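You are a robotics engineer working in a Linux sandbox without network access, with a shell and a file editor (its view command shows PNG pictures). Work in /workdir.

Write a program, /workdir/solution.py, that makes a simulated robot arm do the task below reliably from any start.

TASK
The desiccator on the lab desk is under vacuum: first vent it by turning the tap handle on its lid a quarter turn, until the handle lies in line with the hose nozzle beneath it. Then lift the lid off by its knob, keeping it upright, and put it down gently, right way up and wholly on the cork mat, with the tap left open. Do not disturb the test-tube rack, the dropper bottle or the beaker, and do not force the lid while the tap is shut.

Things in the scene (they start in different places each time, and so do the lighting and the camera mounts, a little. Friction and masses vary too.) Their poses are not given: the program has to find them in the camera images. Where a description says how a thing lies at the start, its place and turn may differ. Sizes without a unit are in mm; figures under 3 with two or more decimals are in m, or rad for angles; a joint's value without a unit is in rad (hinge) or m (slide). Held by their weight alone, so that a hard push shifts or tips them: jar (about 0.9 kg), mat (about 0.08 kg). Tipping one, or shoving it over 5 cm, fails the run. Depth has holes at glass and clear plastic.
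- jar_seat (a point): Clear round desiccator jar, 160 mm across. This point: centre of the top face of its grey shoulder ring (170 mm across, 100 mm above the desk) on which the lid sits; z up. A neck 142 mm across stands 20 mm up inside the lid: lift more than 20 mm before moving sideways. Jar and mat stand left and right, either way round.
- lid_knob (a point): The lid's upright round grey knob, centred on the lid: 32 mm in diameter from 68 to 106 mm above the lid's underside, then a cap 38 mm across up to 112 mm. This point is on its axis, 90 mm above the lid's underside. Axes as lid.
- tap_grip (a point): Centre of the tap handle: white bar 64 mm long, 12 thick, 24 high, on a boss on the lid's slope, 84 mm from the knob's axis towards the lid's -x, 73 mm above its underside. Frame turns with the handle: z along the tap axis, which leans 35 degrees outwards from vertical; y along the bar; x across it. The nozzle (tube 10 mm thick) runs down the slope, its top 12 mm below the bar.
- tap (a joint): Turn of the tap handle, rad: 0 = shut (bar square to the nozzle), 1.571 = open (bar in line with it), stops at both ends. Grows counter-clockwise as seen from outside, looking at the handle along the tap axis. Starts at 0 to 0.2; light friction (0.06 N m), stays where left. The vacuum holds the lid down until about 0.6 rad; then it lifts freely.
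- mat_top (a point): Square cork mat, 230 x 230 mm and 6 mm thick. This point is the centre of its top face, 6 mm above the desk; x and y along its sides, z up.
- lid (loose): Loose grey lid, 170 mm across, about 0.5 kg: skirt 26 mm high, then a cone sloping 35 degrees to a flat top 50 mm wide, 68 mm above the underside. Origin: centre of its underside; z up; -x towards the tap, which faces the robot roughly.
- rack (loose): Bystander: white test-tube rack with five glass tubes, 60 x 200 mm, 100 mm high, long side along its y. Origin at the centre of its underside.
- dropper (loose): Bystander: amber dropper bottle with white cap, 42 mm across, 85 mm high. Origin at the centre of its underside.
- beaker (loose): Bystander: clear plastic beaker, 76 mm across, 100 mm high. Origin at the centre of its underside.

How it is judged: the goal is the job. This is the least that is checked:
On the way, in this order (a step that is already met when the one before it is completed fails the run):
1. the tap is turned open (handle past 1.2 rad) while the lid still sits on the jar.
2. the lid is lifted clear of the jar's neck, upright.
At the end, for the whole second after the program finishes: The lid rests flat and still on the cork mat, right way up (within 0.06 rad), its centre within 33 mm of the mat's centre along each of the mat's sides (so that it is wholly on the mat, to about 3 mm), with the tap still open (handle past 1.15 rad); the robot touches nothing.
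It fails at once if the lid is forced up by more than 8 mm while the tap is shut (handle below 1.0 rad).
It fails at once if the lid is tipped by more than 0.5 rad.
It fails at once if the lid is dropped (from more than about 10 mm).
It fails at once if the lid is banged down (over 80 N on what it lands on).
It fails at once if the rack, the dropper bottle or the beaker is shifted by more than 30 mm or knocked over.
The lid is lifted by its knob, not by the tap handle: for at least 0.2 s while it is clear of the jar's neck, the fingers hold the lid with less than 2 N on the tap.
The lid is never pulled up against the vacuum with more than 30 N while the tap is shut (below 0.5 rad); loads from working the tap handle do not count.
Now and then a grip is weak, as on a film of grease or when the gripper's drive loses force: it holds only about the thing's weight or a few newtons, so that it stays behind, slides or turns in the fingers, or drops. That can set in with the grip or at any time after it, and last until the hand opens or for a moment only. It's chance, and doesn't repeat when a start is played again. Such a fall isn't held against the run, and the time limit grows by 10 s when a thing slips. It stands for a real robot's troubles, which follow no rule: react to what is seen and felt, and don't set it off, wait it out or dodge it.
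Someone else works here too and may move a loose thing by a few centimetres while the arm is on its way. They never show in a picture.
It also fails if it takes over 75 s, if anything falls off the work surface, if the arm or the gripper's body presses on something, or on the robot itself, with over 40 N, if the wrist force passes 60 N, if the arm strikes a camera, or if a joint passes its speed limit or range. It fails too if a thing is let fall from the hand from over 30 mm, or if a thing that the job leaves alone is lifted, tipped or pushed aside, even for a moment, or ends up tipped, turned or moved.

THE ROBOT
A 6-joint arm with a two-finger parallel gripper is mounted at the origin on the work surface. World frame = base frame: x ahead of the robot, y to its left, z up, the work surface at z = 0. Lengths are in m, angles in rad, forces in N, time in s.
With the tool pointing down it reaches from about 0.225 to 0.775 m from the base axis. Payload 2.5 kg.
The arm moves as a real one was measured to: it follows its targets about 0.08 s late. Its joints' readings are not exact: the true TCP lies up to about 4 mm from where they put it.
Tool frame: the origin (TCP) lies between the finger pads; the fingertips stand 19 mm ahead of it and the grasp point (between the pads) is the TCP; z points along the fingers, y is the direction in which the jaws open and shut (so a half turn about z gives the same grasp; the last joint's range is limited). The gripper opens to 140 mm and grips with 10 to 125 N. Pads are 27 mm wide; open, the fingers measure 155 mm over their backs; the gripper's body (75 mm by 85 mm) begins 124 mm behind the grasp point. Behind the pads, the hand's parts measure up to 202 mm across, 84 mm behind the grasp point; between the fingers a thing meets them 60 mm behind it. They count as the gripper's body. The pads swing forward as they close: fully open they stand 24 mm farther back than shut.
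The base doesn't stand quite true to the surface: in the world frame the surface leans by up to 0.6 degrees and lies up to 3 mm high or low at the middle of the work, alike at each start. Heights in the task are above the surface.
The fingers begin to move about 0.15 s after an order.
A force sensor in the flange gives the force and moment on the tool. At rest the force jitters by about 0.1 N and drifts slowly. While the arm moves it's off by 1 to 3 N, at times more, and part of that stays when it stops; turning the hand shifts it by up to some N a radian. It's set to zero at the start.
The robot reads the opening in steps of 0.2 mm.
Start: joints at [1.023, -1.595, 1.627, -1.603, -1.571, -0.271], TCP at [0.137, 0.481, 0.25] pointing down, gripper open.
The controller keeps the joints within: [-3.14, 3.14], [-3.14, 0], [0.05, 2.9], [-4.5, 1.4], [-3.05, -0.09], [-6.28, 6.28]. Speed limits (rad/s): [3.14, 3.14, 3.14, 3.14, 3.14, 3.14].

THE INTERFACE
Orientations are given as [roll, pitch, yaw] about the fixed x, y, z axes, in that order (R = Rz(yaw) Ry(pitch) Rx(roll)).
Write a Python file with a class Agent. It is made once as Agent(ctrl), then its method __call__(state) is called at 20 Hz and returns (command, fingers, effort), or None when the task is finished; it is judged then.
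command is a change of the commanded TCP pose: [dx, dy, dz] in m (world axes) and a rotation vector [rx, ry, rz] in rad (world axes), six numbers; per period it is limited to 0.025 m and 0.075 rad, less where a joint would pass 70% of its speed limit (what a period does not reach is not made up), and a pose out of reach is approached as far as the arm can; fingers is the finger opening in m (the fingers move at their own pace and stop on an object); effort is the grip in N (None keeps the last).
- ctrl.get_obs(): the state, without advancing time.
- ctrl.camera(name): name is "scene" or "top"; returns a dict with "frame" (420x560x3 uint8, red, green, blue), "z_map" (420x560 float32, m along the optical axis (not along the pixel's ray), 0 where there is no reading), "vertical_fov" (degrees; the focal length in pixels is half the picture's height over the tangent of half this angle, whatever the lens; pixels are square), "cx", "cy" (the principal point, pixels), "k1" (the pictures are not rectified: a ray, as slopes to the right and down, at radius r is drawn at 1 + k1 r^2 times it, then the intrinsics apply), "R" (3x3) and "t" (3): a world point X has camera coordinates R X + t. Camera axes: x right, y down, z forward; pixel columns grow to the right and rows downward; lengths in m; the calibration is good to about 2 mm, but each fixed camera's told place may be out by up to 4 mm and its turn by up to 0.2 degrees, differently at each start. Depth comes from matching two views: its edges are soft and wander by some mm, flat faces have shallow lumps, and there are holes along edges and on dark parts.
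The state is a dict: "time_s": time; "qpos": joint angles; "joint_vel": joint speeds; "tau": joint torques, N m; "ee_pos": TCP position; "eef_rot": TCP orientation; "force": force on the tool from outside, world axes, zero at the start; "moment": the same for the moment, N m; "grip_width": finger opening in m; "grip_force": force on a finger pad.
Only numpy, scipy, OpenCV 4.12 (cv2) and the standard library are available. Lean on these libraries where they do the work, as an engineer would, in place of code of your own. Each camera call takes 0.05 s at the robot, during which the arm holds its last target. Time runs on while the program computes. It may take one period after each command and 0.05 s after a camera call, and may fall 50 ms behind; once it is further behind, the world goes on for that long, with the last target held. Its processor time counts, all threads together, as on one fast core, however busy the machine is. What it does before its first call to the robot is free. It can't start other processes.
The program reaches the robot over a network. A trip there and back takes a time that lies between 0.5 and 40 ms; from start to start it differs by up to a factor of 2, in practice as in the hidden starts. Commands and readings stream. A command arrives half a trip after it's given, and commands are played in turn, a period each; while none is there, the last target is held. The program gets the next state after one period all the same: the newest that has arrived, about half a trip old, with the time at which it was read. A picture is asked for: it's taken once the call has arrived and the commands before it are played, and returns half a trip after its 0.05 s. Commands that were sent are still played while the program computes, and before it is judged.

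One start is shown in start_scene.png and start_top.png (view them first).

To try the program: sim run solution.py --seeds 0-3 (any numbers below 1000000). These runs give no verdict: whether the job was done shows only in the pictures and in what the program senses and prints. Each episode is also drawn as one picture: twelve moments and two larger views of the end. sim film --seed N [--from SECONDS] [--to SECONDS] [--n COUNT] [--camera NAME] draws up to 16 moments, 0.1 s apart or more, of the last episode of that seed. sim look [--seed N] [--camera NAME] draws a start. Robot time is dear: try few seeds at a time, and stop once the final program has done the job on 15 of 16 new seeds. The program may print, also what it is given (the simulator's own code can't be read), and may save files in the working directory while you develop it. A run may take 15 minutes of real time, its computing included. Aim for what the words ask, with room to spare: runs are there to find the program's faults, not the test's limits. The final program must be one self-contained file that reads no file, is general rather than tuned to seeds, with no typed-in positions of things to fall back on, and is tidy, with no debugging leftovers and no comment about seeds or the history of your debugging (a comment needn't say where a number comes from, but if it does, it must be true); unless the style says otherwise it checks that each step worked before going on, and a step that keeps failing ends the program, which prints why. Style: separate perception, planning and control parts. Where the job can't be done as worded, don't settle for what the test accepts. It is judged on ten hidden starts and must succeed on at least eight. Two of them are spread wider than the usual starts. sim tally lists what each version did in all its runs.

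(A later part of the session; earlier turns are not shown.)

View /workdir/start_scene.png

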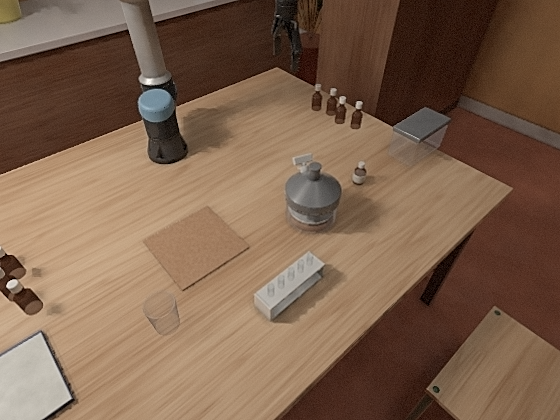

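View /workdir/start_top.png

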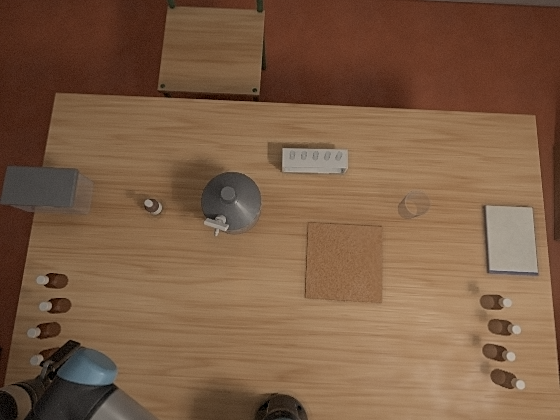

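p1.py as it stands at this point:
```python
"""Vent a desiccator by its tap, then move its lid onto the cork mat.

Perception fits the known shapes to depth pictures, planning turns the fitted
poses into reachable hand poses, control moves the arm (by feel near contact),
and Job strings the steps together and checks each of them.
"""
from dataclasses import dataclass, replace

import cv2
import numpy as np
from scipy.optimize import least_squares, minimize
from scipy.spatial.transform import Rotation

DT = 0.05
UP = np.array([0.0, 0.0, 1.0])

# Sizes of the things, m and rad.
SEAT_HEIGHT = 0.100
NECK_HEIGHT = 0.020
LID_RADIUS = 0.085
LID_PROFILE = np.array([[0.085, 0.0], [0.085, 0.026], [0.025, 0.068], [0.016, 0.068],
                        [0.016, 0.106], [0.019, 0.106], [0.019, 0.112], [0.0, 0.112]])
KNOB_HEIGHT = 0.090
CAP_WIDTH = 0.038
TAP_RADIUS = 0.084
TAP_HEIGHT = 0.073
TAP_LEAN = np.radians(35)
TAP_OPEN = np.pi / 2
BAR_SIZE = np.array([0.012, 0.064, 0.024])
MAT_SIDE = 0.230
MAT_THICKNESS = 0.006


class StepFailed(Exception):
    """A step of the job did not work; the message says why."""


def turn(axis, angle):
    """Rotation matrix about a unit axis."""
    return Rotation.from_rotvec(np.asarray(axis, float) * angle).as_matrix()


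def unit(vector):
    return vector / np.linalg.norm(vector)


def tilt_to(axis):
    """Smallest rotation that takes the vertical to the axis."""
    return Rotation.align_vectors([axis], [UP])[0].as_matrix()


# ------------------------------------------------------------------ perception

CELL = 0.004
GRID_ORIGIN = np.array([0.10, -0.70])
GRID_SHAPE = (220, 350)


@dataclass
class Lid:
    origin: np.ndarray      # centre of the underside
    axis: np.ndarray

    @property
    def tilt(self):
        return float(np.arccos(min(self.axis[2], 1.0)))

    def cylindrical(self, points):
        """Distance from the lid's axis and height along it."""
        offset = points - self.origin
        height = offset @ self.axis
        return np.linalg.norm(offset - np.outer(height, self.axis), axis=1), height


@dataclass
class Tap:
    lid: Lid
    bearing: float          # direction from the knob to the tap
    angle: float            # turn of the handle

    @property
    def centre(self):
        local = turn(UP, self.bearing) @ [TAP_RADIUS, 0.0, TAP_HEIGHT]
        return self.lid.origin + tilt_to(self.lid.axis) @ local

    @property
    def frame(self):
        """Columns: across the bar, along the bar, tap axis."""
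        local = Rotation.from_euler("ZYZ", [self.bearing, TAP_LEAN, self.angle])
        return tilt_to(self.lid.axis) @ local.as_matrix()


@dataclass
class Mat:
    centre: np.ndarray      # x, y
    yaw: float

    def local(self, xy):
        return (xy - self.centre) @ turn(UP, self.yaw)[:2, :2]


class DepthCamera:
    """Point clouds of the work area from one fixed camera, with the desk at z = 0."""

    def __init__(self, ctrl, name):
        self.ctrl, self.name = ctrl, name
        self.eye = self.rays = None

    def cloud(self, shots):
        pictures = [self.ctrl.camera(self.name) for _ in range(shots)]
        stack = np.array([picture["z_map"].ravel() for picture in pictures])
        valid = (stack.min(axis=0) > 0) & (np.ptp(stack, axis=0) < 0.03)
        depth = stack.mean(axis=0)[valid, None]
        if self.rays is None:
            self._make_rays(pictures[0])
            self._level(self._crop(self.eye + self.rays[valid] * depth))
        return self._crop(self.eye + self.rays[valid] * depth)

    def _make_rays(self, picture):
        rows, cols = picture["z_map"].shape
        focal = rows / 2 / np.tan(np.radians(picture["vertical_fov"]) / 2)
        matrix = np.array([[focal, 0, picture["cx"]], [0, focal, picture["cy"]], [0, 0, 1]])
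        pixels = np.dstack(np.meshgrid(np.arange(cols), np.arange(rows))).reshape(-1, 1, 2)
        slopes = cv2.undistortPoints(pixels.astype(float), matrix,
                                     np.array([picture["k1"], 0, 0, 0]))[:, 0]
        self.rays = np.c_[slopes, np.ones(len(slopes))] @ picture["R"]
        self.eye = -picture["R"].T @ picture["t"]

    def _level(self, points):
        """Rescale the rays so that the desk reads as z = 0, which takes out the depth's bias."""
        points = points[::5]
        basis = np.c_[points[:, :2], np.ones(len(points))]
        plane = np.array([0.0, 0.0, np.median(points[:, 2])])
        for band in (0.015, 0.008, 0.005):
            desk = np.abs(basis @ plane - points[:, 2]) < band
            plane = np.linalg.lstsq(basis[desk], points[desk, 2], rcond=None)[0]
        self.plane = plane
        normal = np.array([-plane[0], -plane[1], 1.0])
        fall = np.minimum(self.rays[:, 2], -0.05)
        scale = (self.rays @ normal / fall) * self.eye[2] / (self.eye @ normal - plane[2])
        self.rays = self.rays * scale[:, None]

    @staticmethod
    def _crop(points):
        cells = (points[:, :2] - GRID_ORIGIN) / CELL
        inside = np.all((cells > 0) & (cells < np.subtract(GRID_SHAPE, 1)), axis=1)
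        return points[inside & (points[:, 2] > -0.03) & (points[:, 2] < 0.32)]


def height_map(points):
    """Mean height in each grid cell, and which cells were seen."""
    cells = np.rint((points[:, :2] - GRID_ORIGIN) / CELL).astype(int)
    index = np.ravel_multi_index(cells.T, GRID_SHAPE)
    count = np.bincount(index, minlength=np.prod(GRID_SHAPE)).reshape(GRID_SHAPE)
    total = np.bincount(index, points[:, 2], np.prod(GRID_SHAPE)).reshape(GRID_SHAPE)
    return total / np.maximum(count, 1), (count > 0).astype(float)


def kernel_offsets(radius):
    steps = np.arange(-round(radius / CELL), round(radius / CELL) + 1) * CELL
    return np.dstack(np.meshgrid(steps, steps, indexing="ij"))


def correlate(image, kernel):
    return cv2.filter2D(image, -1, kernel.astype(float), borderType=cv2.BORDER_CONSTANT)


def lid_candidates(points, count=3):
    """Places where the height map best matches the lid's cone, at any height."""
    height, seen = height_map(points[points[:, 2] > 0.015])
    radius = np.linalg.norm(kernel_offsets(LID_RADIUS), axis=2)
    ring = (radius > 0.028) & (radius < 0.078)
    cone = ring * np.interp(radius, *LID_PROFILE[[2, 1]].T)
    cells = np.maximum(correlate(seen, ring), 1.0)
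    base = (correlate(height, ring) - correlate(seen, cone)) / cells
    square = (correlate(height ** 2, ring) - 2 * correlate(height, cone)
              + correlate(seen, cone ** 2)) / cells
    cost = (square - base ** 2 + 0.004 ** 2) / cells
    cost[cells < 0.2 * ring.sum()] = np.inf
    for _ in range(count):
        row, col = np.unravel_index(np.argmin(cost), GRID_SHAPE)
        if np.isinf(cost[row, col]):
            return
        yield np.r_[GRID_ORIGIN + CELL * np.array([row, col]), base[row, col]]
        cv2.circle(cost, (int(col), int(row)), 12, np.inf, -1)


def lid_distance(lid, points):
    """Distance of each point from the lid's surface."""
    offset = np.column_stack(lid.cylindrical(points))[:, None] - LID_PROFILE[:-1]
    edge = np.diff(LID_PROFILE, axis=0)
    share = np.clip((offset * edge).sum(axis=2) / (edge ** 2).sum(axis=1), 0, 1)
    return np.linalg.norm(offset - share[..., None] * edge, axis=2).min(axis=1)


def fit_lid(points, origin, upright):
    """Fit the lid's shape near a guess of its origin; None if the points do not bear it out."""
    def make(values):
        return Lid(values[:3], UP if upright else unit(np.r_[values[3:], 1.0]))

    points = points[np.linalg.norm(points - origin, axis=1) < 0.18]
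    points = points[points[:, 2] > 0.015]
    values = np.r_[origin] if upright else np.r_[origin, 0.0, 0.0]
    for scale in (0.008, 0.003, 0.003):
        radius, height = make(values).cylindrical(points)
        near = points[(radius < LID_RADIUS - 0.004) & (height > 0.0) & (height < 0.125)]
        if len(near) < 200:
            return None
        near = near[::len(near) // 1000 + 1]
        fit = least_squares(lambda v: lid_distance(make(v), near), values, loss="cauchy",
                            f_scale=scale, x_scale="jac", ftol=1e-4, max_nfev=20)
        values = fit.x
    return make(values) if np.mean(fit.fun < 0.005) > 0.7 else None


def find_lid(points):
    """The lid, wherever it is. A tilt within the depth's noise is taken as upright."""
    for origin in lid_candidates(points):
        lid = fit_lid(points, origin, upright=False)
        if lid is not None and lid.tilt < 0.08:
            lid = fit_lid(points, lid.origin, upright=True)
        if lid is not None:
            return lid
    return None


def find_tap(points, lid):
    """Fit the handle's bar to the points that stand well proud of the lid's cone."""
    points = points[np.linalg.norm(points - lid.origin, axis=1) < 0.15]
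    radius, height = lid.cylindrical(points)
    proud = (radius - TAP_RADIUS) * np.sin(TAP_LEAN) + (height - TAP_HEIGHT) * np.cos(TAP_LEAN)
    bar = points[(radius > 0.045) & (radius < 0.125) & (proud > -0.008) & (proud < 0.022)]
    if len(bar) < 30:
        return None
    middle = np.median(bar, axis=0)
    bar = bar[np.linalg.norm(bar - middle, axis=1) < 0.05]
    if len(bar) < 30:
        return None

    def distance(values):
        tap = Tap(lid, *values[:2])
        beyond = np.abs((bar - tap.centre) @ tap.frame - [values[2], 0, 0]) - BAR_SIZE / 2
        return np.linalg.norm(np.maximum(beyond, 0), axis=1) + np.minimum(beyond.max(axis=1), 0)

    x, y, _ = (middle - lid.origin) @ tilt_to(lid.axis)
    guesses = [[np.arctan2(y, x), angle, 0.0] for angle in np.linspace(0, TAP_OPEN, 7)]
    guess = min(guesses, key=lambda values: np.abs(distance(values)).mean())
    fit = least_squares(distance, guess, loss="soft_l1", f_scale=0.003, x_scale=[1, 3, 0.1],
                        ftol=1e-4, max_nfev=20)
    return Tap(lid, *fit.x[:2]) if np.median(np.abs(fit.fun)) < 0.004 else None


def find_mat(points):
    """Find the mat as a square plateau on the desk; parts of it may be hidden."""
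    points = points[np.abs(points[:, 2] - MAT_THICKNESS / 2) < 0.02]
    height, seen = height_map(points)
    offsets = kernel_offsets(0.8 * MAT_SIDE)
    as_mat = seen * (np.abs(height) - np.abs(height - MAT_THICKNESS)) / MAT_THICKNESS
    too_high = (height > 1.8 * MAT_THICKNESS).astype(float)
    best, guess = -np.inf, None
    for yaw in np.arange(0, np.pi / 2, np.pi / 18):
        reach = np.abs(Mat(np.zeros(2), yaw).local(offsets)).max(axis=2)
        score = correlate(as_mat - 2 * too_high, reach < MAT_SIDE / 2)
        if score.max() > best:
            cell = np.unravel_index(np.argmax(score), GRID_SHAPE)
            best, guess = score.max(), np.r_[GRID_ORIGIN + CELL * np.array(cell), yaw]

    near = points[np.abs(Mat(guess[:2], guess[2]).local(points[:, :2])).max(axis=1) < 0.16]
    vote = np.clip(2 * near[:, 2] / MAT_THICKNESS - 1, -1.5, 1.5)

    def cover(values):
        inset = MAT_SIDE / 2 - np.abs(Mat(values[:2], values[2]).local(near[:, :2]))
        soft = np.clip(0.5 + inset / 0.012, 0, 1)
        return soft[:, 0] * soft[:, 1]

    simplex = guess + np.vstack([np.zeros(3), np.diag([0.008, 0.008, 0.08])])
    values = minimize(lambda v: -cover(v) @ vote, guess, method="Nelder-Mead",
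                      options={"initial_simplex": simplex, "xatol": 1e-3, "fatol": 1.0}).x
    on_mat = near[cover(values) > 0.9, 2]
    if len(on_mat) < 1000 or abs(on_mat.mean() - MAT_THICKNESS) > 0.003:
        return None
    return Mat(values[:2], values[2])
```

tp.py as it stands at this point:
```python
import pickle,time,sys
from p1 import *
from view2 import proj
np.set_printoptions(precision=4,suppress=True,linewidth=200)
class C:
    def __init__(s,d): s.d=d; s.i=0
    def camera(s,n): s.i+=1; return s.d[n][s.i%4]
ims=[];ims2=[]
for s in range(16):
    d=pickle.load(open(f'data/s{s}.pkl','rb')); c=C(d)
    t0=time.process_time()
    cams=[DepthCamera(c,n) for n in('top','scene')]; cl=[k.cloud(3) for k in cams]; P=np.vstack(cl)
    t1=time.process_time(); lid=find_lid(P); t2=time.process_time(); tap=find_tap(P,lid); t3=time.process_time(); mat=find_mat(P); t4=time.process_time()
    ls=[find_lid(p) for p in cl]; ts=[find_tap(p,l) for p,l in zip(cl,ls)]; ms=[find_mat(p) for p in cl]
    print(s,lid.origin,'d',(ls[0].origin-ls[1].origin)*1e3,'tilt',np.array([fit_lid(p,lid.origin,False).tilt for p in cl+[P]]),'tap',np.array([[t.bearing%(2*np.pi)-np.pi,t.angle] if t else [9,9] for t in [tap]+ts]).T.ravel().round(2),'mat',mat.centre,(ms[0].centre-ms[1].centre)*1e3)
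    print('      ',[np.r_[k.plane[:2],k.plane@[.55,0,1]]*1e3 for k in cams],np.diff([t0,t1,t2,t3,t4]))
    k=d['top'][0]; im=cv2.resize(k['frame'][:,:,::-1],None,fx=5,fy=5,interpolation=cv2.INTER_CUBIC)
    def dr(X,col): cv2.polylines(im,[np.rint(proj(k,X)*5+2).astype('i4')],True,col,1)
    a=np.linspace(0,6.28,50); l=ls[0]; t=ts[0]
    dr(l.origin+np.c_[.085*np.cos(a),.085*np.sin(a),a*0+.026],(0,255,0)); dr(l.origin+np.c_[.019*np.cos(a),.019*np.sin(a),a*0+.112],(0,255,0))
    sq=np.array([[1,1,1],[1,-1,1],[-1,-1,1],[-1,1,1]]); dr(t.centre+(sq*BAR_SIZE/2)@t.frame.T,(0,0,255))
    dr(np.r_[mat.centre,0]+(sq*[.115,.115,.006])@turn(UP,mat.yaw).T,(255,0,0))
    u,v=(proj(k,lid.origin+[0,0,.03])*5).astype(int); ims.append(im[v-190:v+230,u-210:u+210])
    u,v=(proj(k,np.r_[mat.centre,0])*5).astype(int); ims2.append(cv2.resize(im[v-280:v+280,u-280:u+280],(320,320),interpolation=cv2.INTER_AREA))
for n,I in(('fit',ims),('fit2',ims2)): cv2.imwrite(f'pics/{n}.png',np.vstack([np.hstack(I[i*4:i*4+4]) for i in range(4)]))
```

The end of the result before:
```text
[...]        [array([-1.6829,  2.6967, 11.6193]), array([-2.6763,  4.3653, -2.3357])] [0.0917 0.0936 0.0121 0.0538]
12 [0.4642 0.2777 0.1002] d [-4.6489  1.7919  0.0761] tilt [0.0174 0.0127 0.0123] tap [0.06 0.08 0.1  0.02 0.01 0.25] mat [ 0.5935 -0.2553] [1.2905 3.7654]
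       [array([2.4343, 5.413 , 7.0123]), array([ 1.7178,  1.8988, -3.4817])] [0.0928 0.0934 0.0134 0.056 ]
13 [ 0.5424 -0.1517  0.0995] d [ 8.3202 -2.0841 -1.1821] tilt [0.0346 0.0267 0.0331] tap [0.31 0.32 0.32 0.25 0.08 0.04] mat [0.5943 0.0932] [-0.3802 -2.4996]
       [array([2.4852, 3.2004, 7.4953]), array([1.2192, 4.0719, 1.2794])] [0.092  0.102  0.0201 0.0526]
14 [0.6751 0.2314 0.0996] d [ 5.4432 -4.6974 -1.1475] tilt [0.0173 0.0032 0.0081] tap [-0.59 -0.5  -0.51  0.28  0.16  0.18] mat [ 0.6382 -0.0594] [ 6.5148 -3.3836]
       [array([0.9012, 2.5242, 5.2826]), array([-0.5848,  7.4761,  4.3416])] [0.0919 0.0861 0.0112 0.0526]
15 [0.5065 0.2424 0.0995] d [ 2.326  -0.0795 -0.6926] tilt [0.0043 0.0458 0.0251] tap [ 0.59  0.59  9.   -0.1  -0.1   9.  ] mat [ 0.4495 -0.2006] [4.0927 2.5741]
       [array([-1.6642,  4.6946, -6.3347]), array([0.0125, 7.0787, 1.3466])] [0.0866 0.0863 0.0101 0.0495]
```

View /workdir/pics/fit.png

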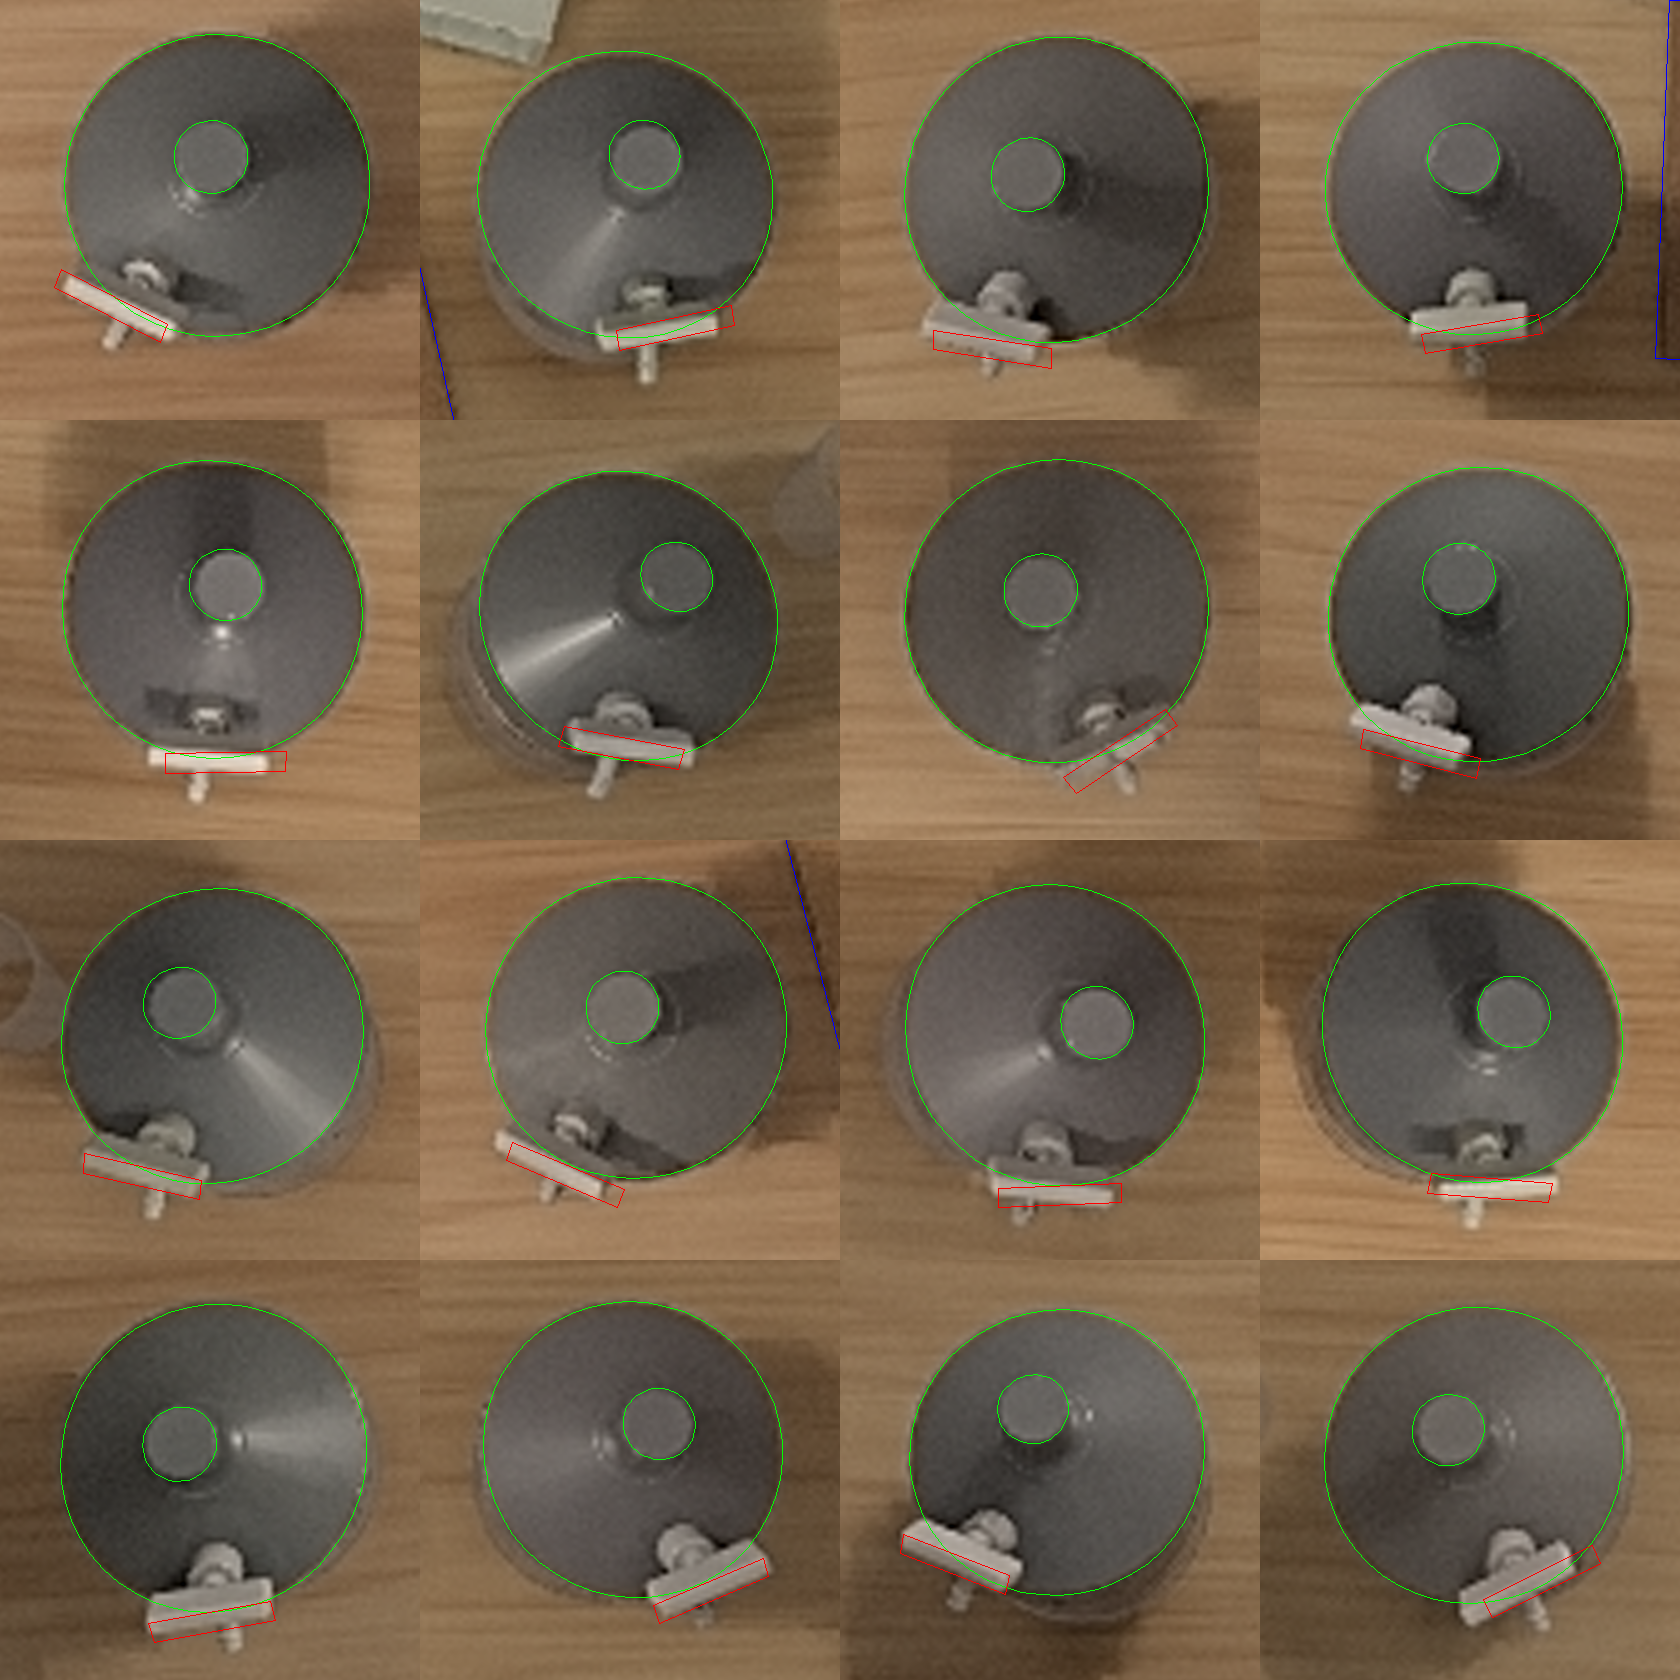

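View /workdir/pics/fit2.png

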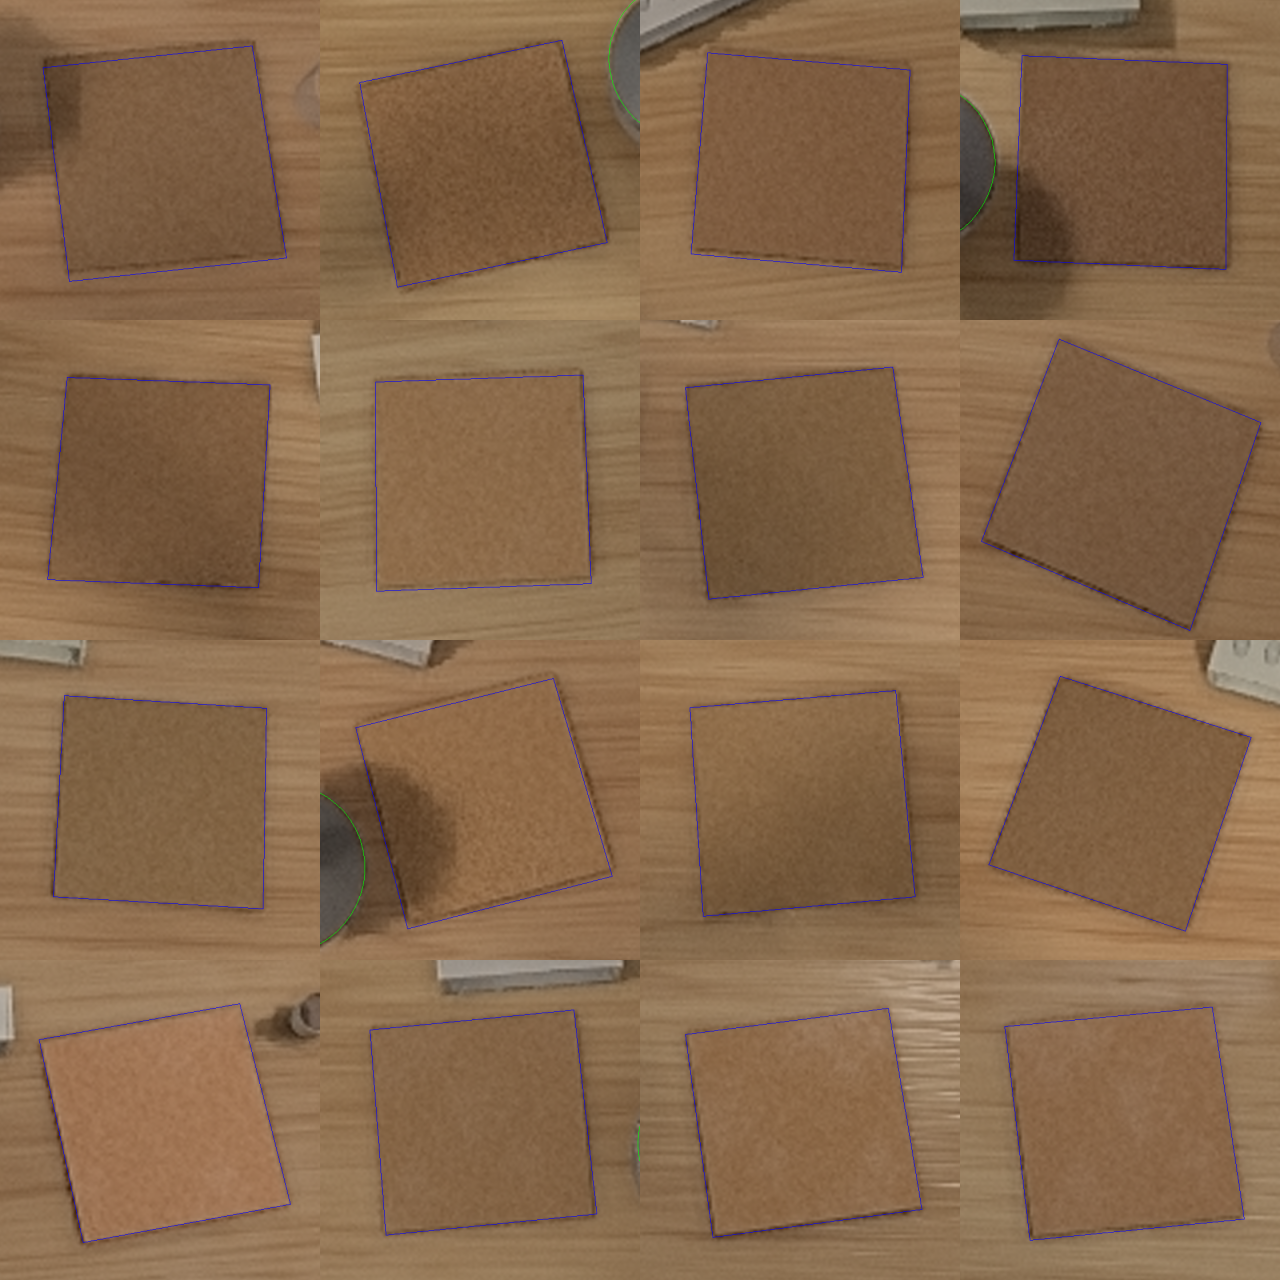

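```bash
cd /workdir; python3 - <<'E'
s=open('p1.py').read()
a=s.index('class DepthCamera'); b=s.index('def height_map')
s=s[:a]+'''class Camera:
    """One fixed camera: its latest colour picture and point cloud, with the desk at z = 0."""

    def __init__(self, ctrl, name):
        self.ctrl, self.name = ctrl, name
        self.eye = self.rotation = self.matrix = self.distortion = self.rays = None
        self.colour = self.points = None

    def capture(self, shots):
        pictures = [self.ctrl.camera(self.name) for _ in range(shots)]
        stack = np.array([picture["z_map"].ravel() for picture in pictures])
        valid = (stack.min(axis=0) > 0) & (np.ptp(stack, axis=0) < 0.03)
        depth = stack.mean(axis=0)[valid, None]
        if self.rays is None:
            self._make_rays(pictures[0])
            self._level(in_work_area(self.eye + self.rays[valid] * depth))
        self.points = self.eye + self.rays[valid] * depth
        self.colour = np.mean([picture["frame"] for picture in pictures], 0, dtype=np.float32)

    def shift(self, offset):
        """Correct the camera's place."""
        self.eye = self.eye + offset
        self.points = self.points + offset

    def project(self, points):
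        local = (points - self.eye) @ self.rotation.T
        slopes = local[..., :2] / local[..., 2:]
        slopes *= 1 + self.distortion[0] * (slopes ** 2).sum(axis=-1, keepdims=True)
        return slopes * self.matrix[0, 0] + self.matrix[:2, 2]

    def edge_support(self, segments):
        """Colour contrast across each 3-D line segment (n x 2 x 3), summed along it."""
        start, end = self.project(segments).astype(np.float32).transpose(1, 0, 2)
        along = end - start
        length = np.linalg.norm(along, axis=1) + 1e-6
        shares = np.linspace(0.05, 0.95, 10, dtype=np.float32)[:, None]
        pixels = start[:, None] + shares * along[:, None]
        right, down = (cv2.remap(cv2.Sobel(self.colour, -1, *order, scale=1 / 8), pixels, None,
                                 cv2.INTER_LINEAR) for order in ((1, 0), (0, 1)))
        across = right * along[:, 1, None, None] - down * along[:, 0, None, None]
        contrast = np.linalg.norm(across, axis=2) / length[:, None]
        return np.sqrt(contrast).mean(axis=1) * length

    def _make_rays(self, picture):
        rows, cols = picture["z_map"].shape
        focal = rows / 2 / np.tan(np.radians(picture["vertical_fov"]) / 2)
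        self.matrix = np.array([[focal, 0, picture["cx"]], [0, focal, picture["cy"]], [0, 0, 1]])
        self.distortion = np.array([picture["k1"], 0, 0, 0])
        self.rotation = np.asarray(picture["R"])
        self.eye = -self.rotation.T @ picture["t"]
        pixels = np.dstack(np.meshgrid(np.arange(cols), np.arange(rows))).reshape(-1, 1, 2)
        slopes = cv2.undistortPoints(pixels.astype(float), self.matrix, self.distortion)[:, 0]
        self.rays = np.c_[slopes, np.ones(len(slopes))] @ self.rotation

    def _level(self, points):
        """Rescale the rays so that the desk reads as z = 0, which takes out the depth's bias."""
        points = points[::5]
        basis = np.c_[points[:, :2], np.ones(len(points))]
        plane = np.array([0.0, 0.0, np.median(points[:, 2])])
        for band in (0.015, 0.008, 0.005):
            desk = np.abs(basis @ plane - points[:, 2]) < band
            plane = np.linalg.lstsq(basis[desk], points[desk, 2], rcond=None)[0]
        normal = np.array([-plane[0], -plane[1], 1.0])
        downward = self.rays[:, 2] < -0.05
        rays = self.rays[downward]
        scale = (rays @ normal / rays[:, 2]) * self.eye[2] / (self.eye @ normal - plane[2])
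        self.rays[downward] = rays * scale[:, None]


def in_work_area(points):
    x, y, z = points.T
    far = GRID_ORIGIN + CELL * np.subtract(GRID_SHAPE, 1)
    return points[(x > GRID_ORIGIN[0]) & (x < far[0]) & (y > GRID_ORIGIN[1]) & (y < far[1])
                  & (z > -0.03) & (z < 0.32)]


'''+s[b:]
a=s.index('def find_tap'); b=s.index('def find_mat')
s=s[:a]+'''def rough_tap_bearing(points, lid):
    """Direction of the points that stand as proud of the lid's cone as the handle does."""
    points = points[np.linalg.norm(points - lid.origin, axis=1) < 0.15]
    radius, height = lid.cylindrical(points)
    proud = (radius - TAP_RADIUS) * np.sin(TAP_LEAN) + (height - TAP_HEIGHT) * np.cos(TAP_LEAN)
    bar = points[(radius > 0.05) & (radius < 0.115) & (proud > -0.008) & (proud < 0.022)]
    if len(bar) < 30:
        return None
    local = (bar - lid.origin) @ tilt_to(lid.axis)
    headings = np.exp(1j * np.arctan2(local[:, 1], local[:, 0]))
    together = np.abs(headings[:, None] - headings) < 0.5
    return np.angle(headings[together[together.sum(axis=1).argmax()]].sum())


def bar_edges():
    """The bar's twelve edges (12 x 2 x 3) and the normals of the two faces at each."""
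    edges, faces = [], []
    for shift in range(3):
        along, first, second = np.roll(np.eye(3), shift, axis=0)
        for a, b in ((1, 1), (1, -1), (-1, 1), (-1, -1)):
            middle = a * first + b * second
            edges.append([middle - along, middle + along])
            faces.append([a * first, b * second])
    return np.array(edges) * BAR_SIZE / 2, np.array(faces)


def best_tap(cameras, lid, bearings, angles):
    """The tap on a grid of bearings and turns whose bar best matches the pictures' edges."""
    bearings, angles = (grid.ravel() for grid in np.meshgrid(bearings, angles))
    centres, frames = tap_poses(lid, bearings, angles)
    edges, faces = (np.einsum("nij,ekj->neki", frames, part) for part in bar_edges())
    segments = (edges + centres[:, None, None]).reshape(-1, 2, 3)
    score = np.zeros(len(frames))
    for camera in cameras:
        visible = (faces @ unit(camera.eye - centres[0])).max(axis=2) > 0
        score += (camera.edge_support(segments).reshape(visible.shape) * visible).sum(axis=1)
    return Tap(lid, bearings[score.argmax()], angles[score.argmax()])


def find_tap(cameras, points, lid):
    """Depth gives the tap's side of the lid, the sharper colour edges its bearing and turn."""
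    bearing = rough_tap_bearing(points, lid)
    if bearing is None:
        return None
    spread = np.linspace(-1, 1, 21)
    tap = best_tap(cameras, lid, bearing + 0.3 * spread, np.linspace(0, TAP_OPEN, 23))
    return best_tap(cameras, lid, tap.bearing + 0.05 * spread, tap.angle + 0.12 * spread)


'''+s[b:]
a=s.index('@dataclass\nclass Tap'); b=s.index('@dataclass\nclass Mat')
s=s[:a]+'''def tap_poses(lid, bearings, angles):
    """Centres and frames (across the bar, along it, tap axis) of taps on a lid."""
    tilt = tilt_to(lid.axis)
    ones = np.ones(len(bearings))
    centres = np.c_[TAP_RADIUS * np.cos(bearings), TAP_RADIUS * np.sin(bearings), TAP_HEIGHT * ones]
    frames = Rotation.from_euler("ZYZ", np.c_[bearings, TAP_LEAN * ones, angles]).as_matrix()
    return lid.origin + centres @ tilt.T, tilt @ frames


@dataclass
class Tap:
    lid: Lid
    bearing: float          # direction from the knob to the tap
    angle: float            # turn of the handle

    def __post_init__(self):
        (self.centre,), (self.frame,) = tap_poses(self.lid, [self.bearing], [self.angle])
        self.axis = self.frame[:, 2]


'''+s[b:]
s+='''

class Vision:
    """Both cameras together."""

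    def __init__(self, ctrl):
        self.cameras = [Camera(ctrl, name) for name in ("top", "scene")]
        self.registered = False
        self.points = None

    def look(self, shots=2):
        for camera in self.cameras:
            camera.capture(shots)
        if not self.registered:
            self._register()
        self.points = np.vstack([in_work_area(camera.points) for camera in self.cameras])

    def _register(self):
        """Split the cameras' disagreement about the lid between them."""
        lids = [find_lid(in_work_area(camera.points)) for camera in self.cameras]
        if all(lids) and np.linalg.norm(lids[0].origin - lids[1].origin) < 0.03:
            middle = (lids[0].origin + lids[1].origin) / 2
            for camera, lid in zip(self.cameras, lids):
                camera.shift(middle - lid.origin)
            self.registered = True

    def lid(self):
        return find_lid(self.points)

    def tap(self, lid):
        return find_tap(self.cameras, self.points, lid)

    def mat(self):
        return find_mat(self.points)
'''
open('p1.py','w').write(s)
t=open('tp.py').read()
a=t.index("    cams=["); b=t.index("    k=d['top']")
t=t[:a]+'''    V=Vision(c); V.look(3); t1=time.process_time(); lid=V.lid(); t2=time.process_time(); tap=V.tap(lid); t3=time.process_time(); mat=V.mat()
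    ts=[find_tap([k],V.points,lid) for k in V.cameras]
    print(s,lid.origin,round(rough_tap_bearing(V.points,lid)%(2*np.pi)-np.pi,2),np.array([[t.bearing%(2*np.pi)-np.pi,t.angle] for t in [tap]+ts]).T.ravel().round(2),np.diff([t0,t1,t2,t3]))
    ls=[lid];ts=[tap]
'''+t[b:]
open('tp.py','w').write(t)
E
OMP_NUM_THREADS=1 python3 tp.py
```

View /workdir/pics/fit.png

```text
0 [0.5313 0.0742 0.1   ] -0.6 [-0.62 -0.61 -0.62  0.18  0.19 -0.12] [0.276  0.0856 0.0308]
1 [ 0.6142 -0.1177  0.1006] 0.08 [ 0.05  0.05  0.07  0.02  0.04 -0.02] [0.2458 0.0865 0.0297]
2 [0.4599 0.2573 0.1001] -0.41 [-0.42 -0.43 -0.4   0.08  0.08 -0.12] [0.2435 0.1023 0.0302]
3 [0.5646 0.1254 0.0999] 0.05 [ 0.03  0.04 -0.03 -0.01  0.08  0.13] [0.2606 0.1024 0.0297]
4 [ 0.5097 -0.051   0.1   ] 0.01 [-0.02  0.   -0.07  0.04  0.02 -0.12] [0.2708 0.0845 0.0293]
5 [ 0.5814 -0.3274  0.0991] -0.34 [-0.33 -0.33 -0.33  0.12  0.12  0.13] [0.242  0.0864 0.0306]
6 [0.507  0.1454 0.1   ] 0.45 [ 0.44  0.33  0.48  0.    0.01 -0.12] [0.2493 0.0951 0.0294]
7 [0.5596 0.205  0.1015] -0.24 [-0.25 -0.26 -0.25  0.05  0.05  0.02] [0.261  0.0972 0.0294]
8 [0.5915 0.2971 0.1   ] -0.27 [-0.27 -0.27 -0.31  0.01  0.02  0.05] [0.2698 0.0997 0.0316]
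9 [0.4811 0.1325 0.1001] -0.49 [-0.51 -0.51 -0.51 -0.02 -0.02 -0.07] [0.2666 0.097  0.031 ]
10 [ 0.4652 -0.2575  0.1001] -0.19 [-0.19 -0.2  -0.19  0.1   0.14 -0.07] [0.2557 0.0942 0.0305]
11 [ 0.5006 -0.2558  0.0999] 0.03 [0.01 0.   0.01 0.13 0.14 0.11] [0.2648 0.0974 0.0296]
12 [0.4649 0.2775 0.0999] 0.07 [ 0.06  0.06  0.07 -0.02 -0.05  0.05] [0.2537 0.1011 0.0304]
13 [ 0.5418 -0.1515  0.1007] 0.4 [0.37 0.36 0.39 0.05 0.05 0.05] [0.2474 0.0951 0.0308]
14 [0.6743 0.2322 0.1003] -0.51 [-0.52 -0.52 -0.52  0.09  0.09  0.07] [0.2436 0.0917 0.0297]
15 [0.5058 0.2423 0.0998] 0.52 [0.43 0.44 0.4  0.1  0.07 0.14] [0.2436 0.0988 0.03  ]
```

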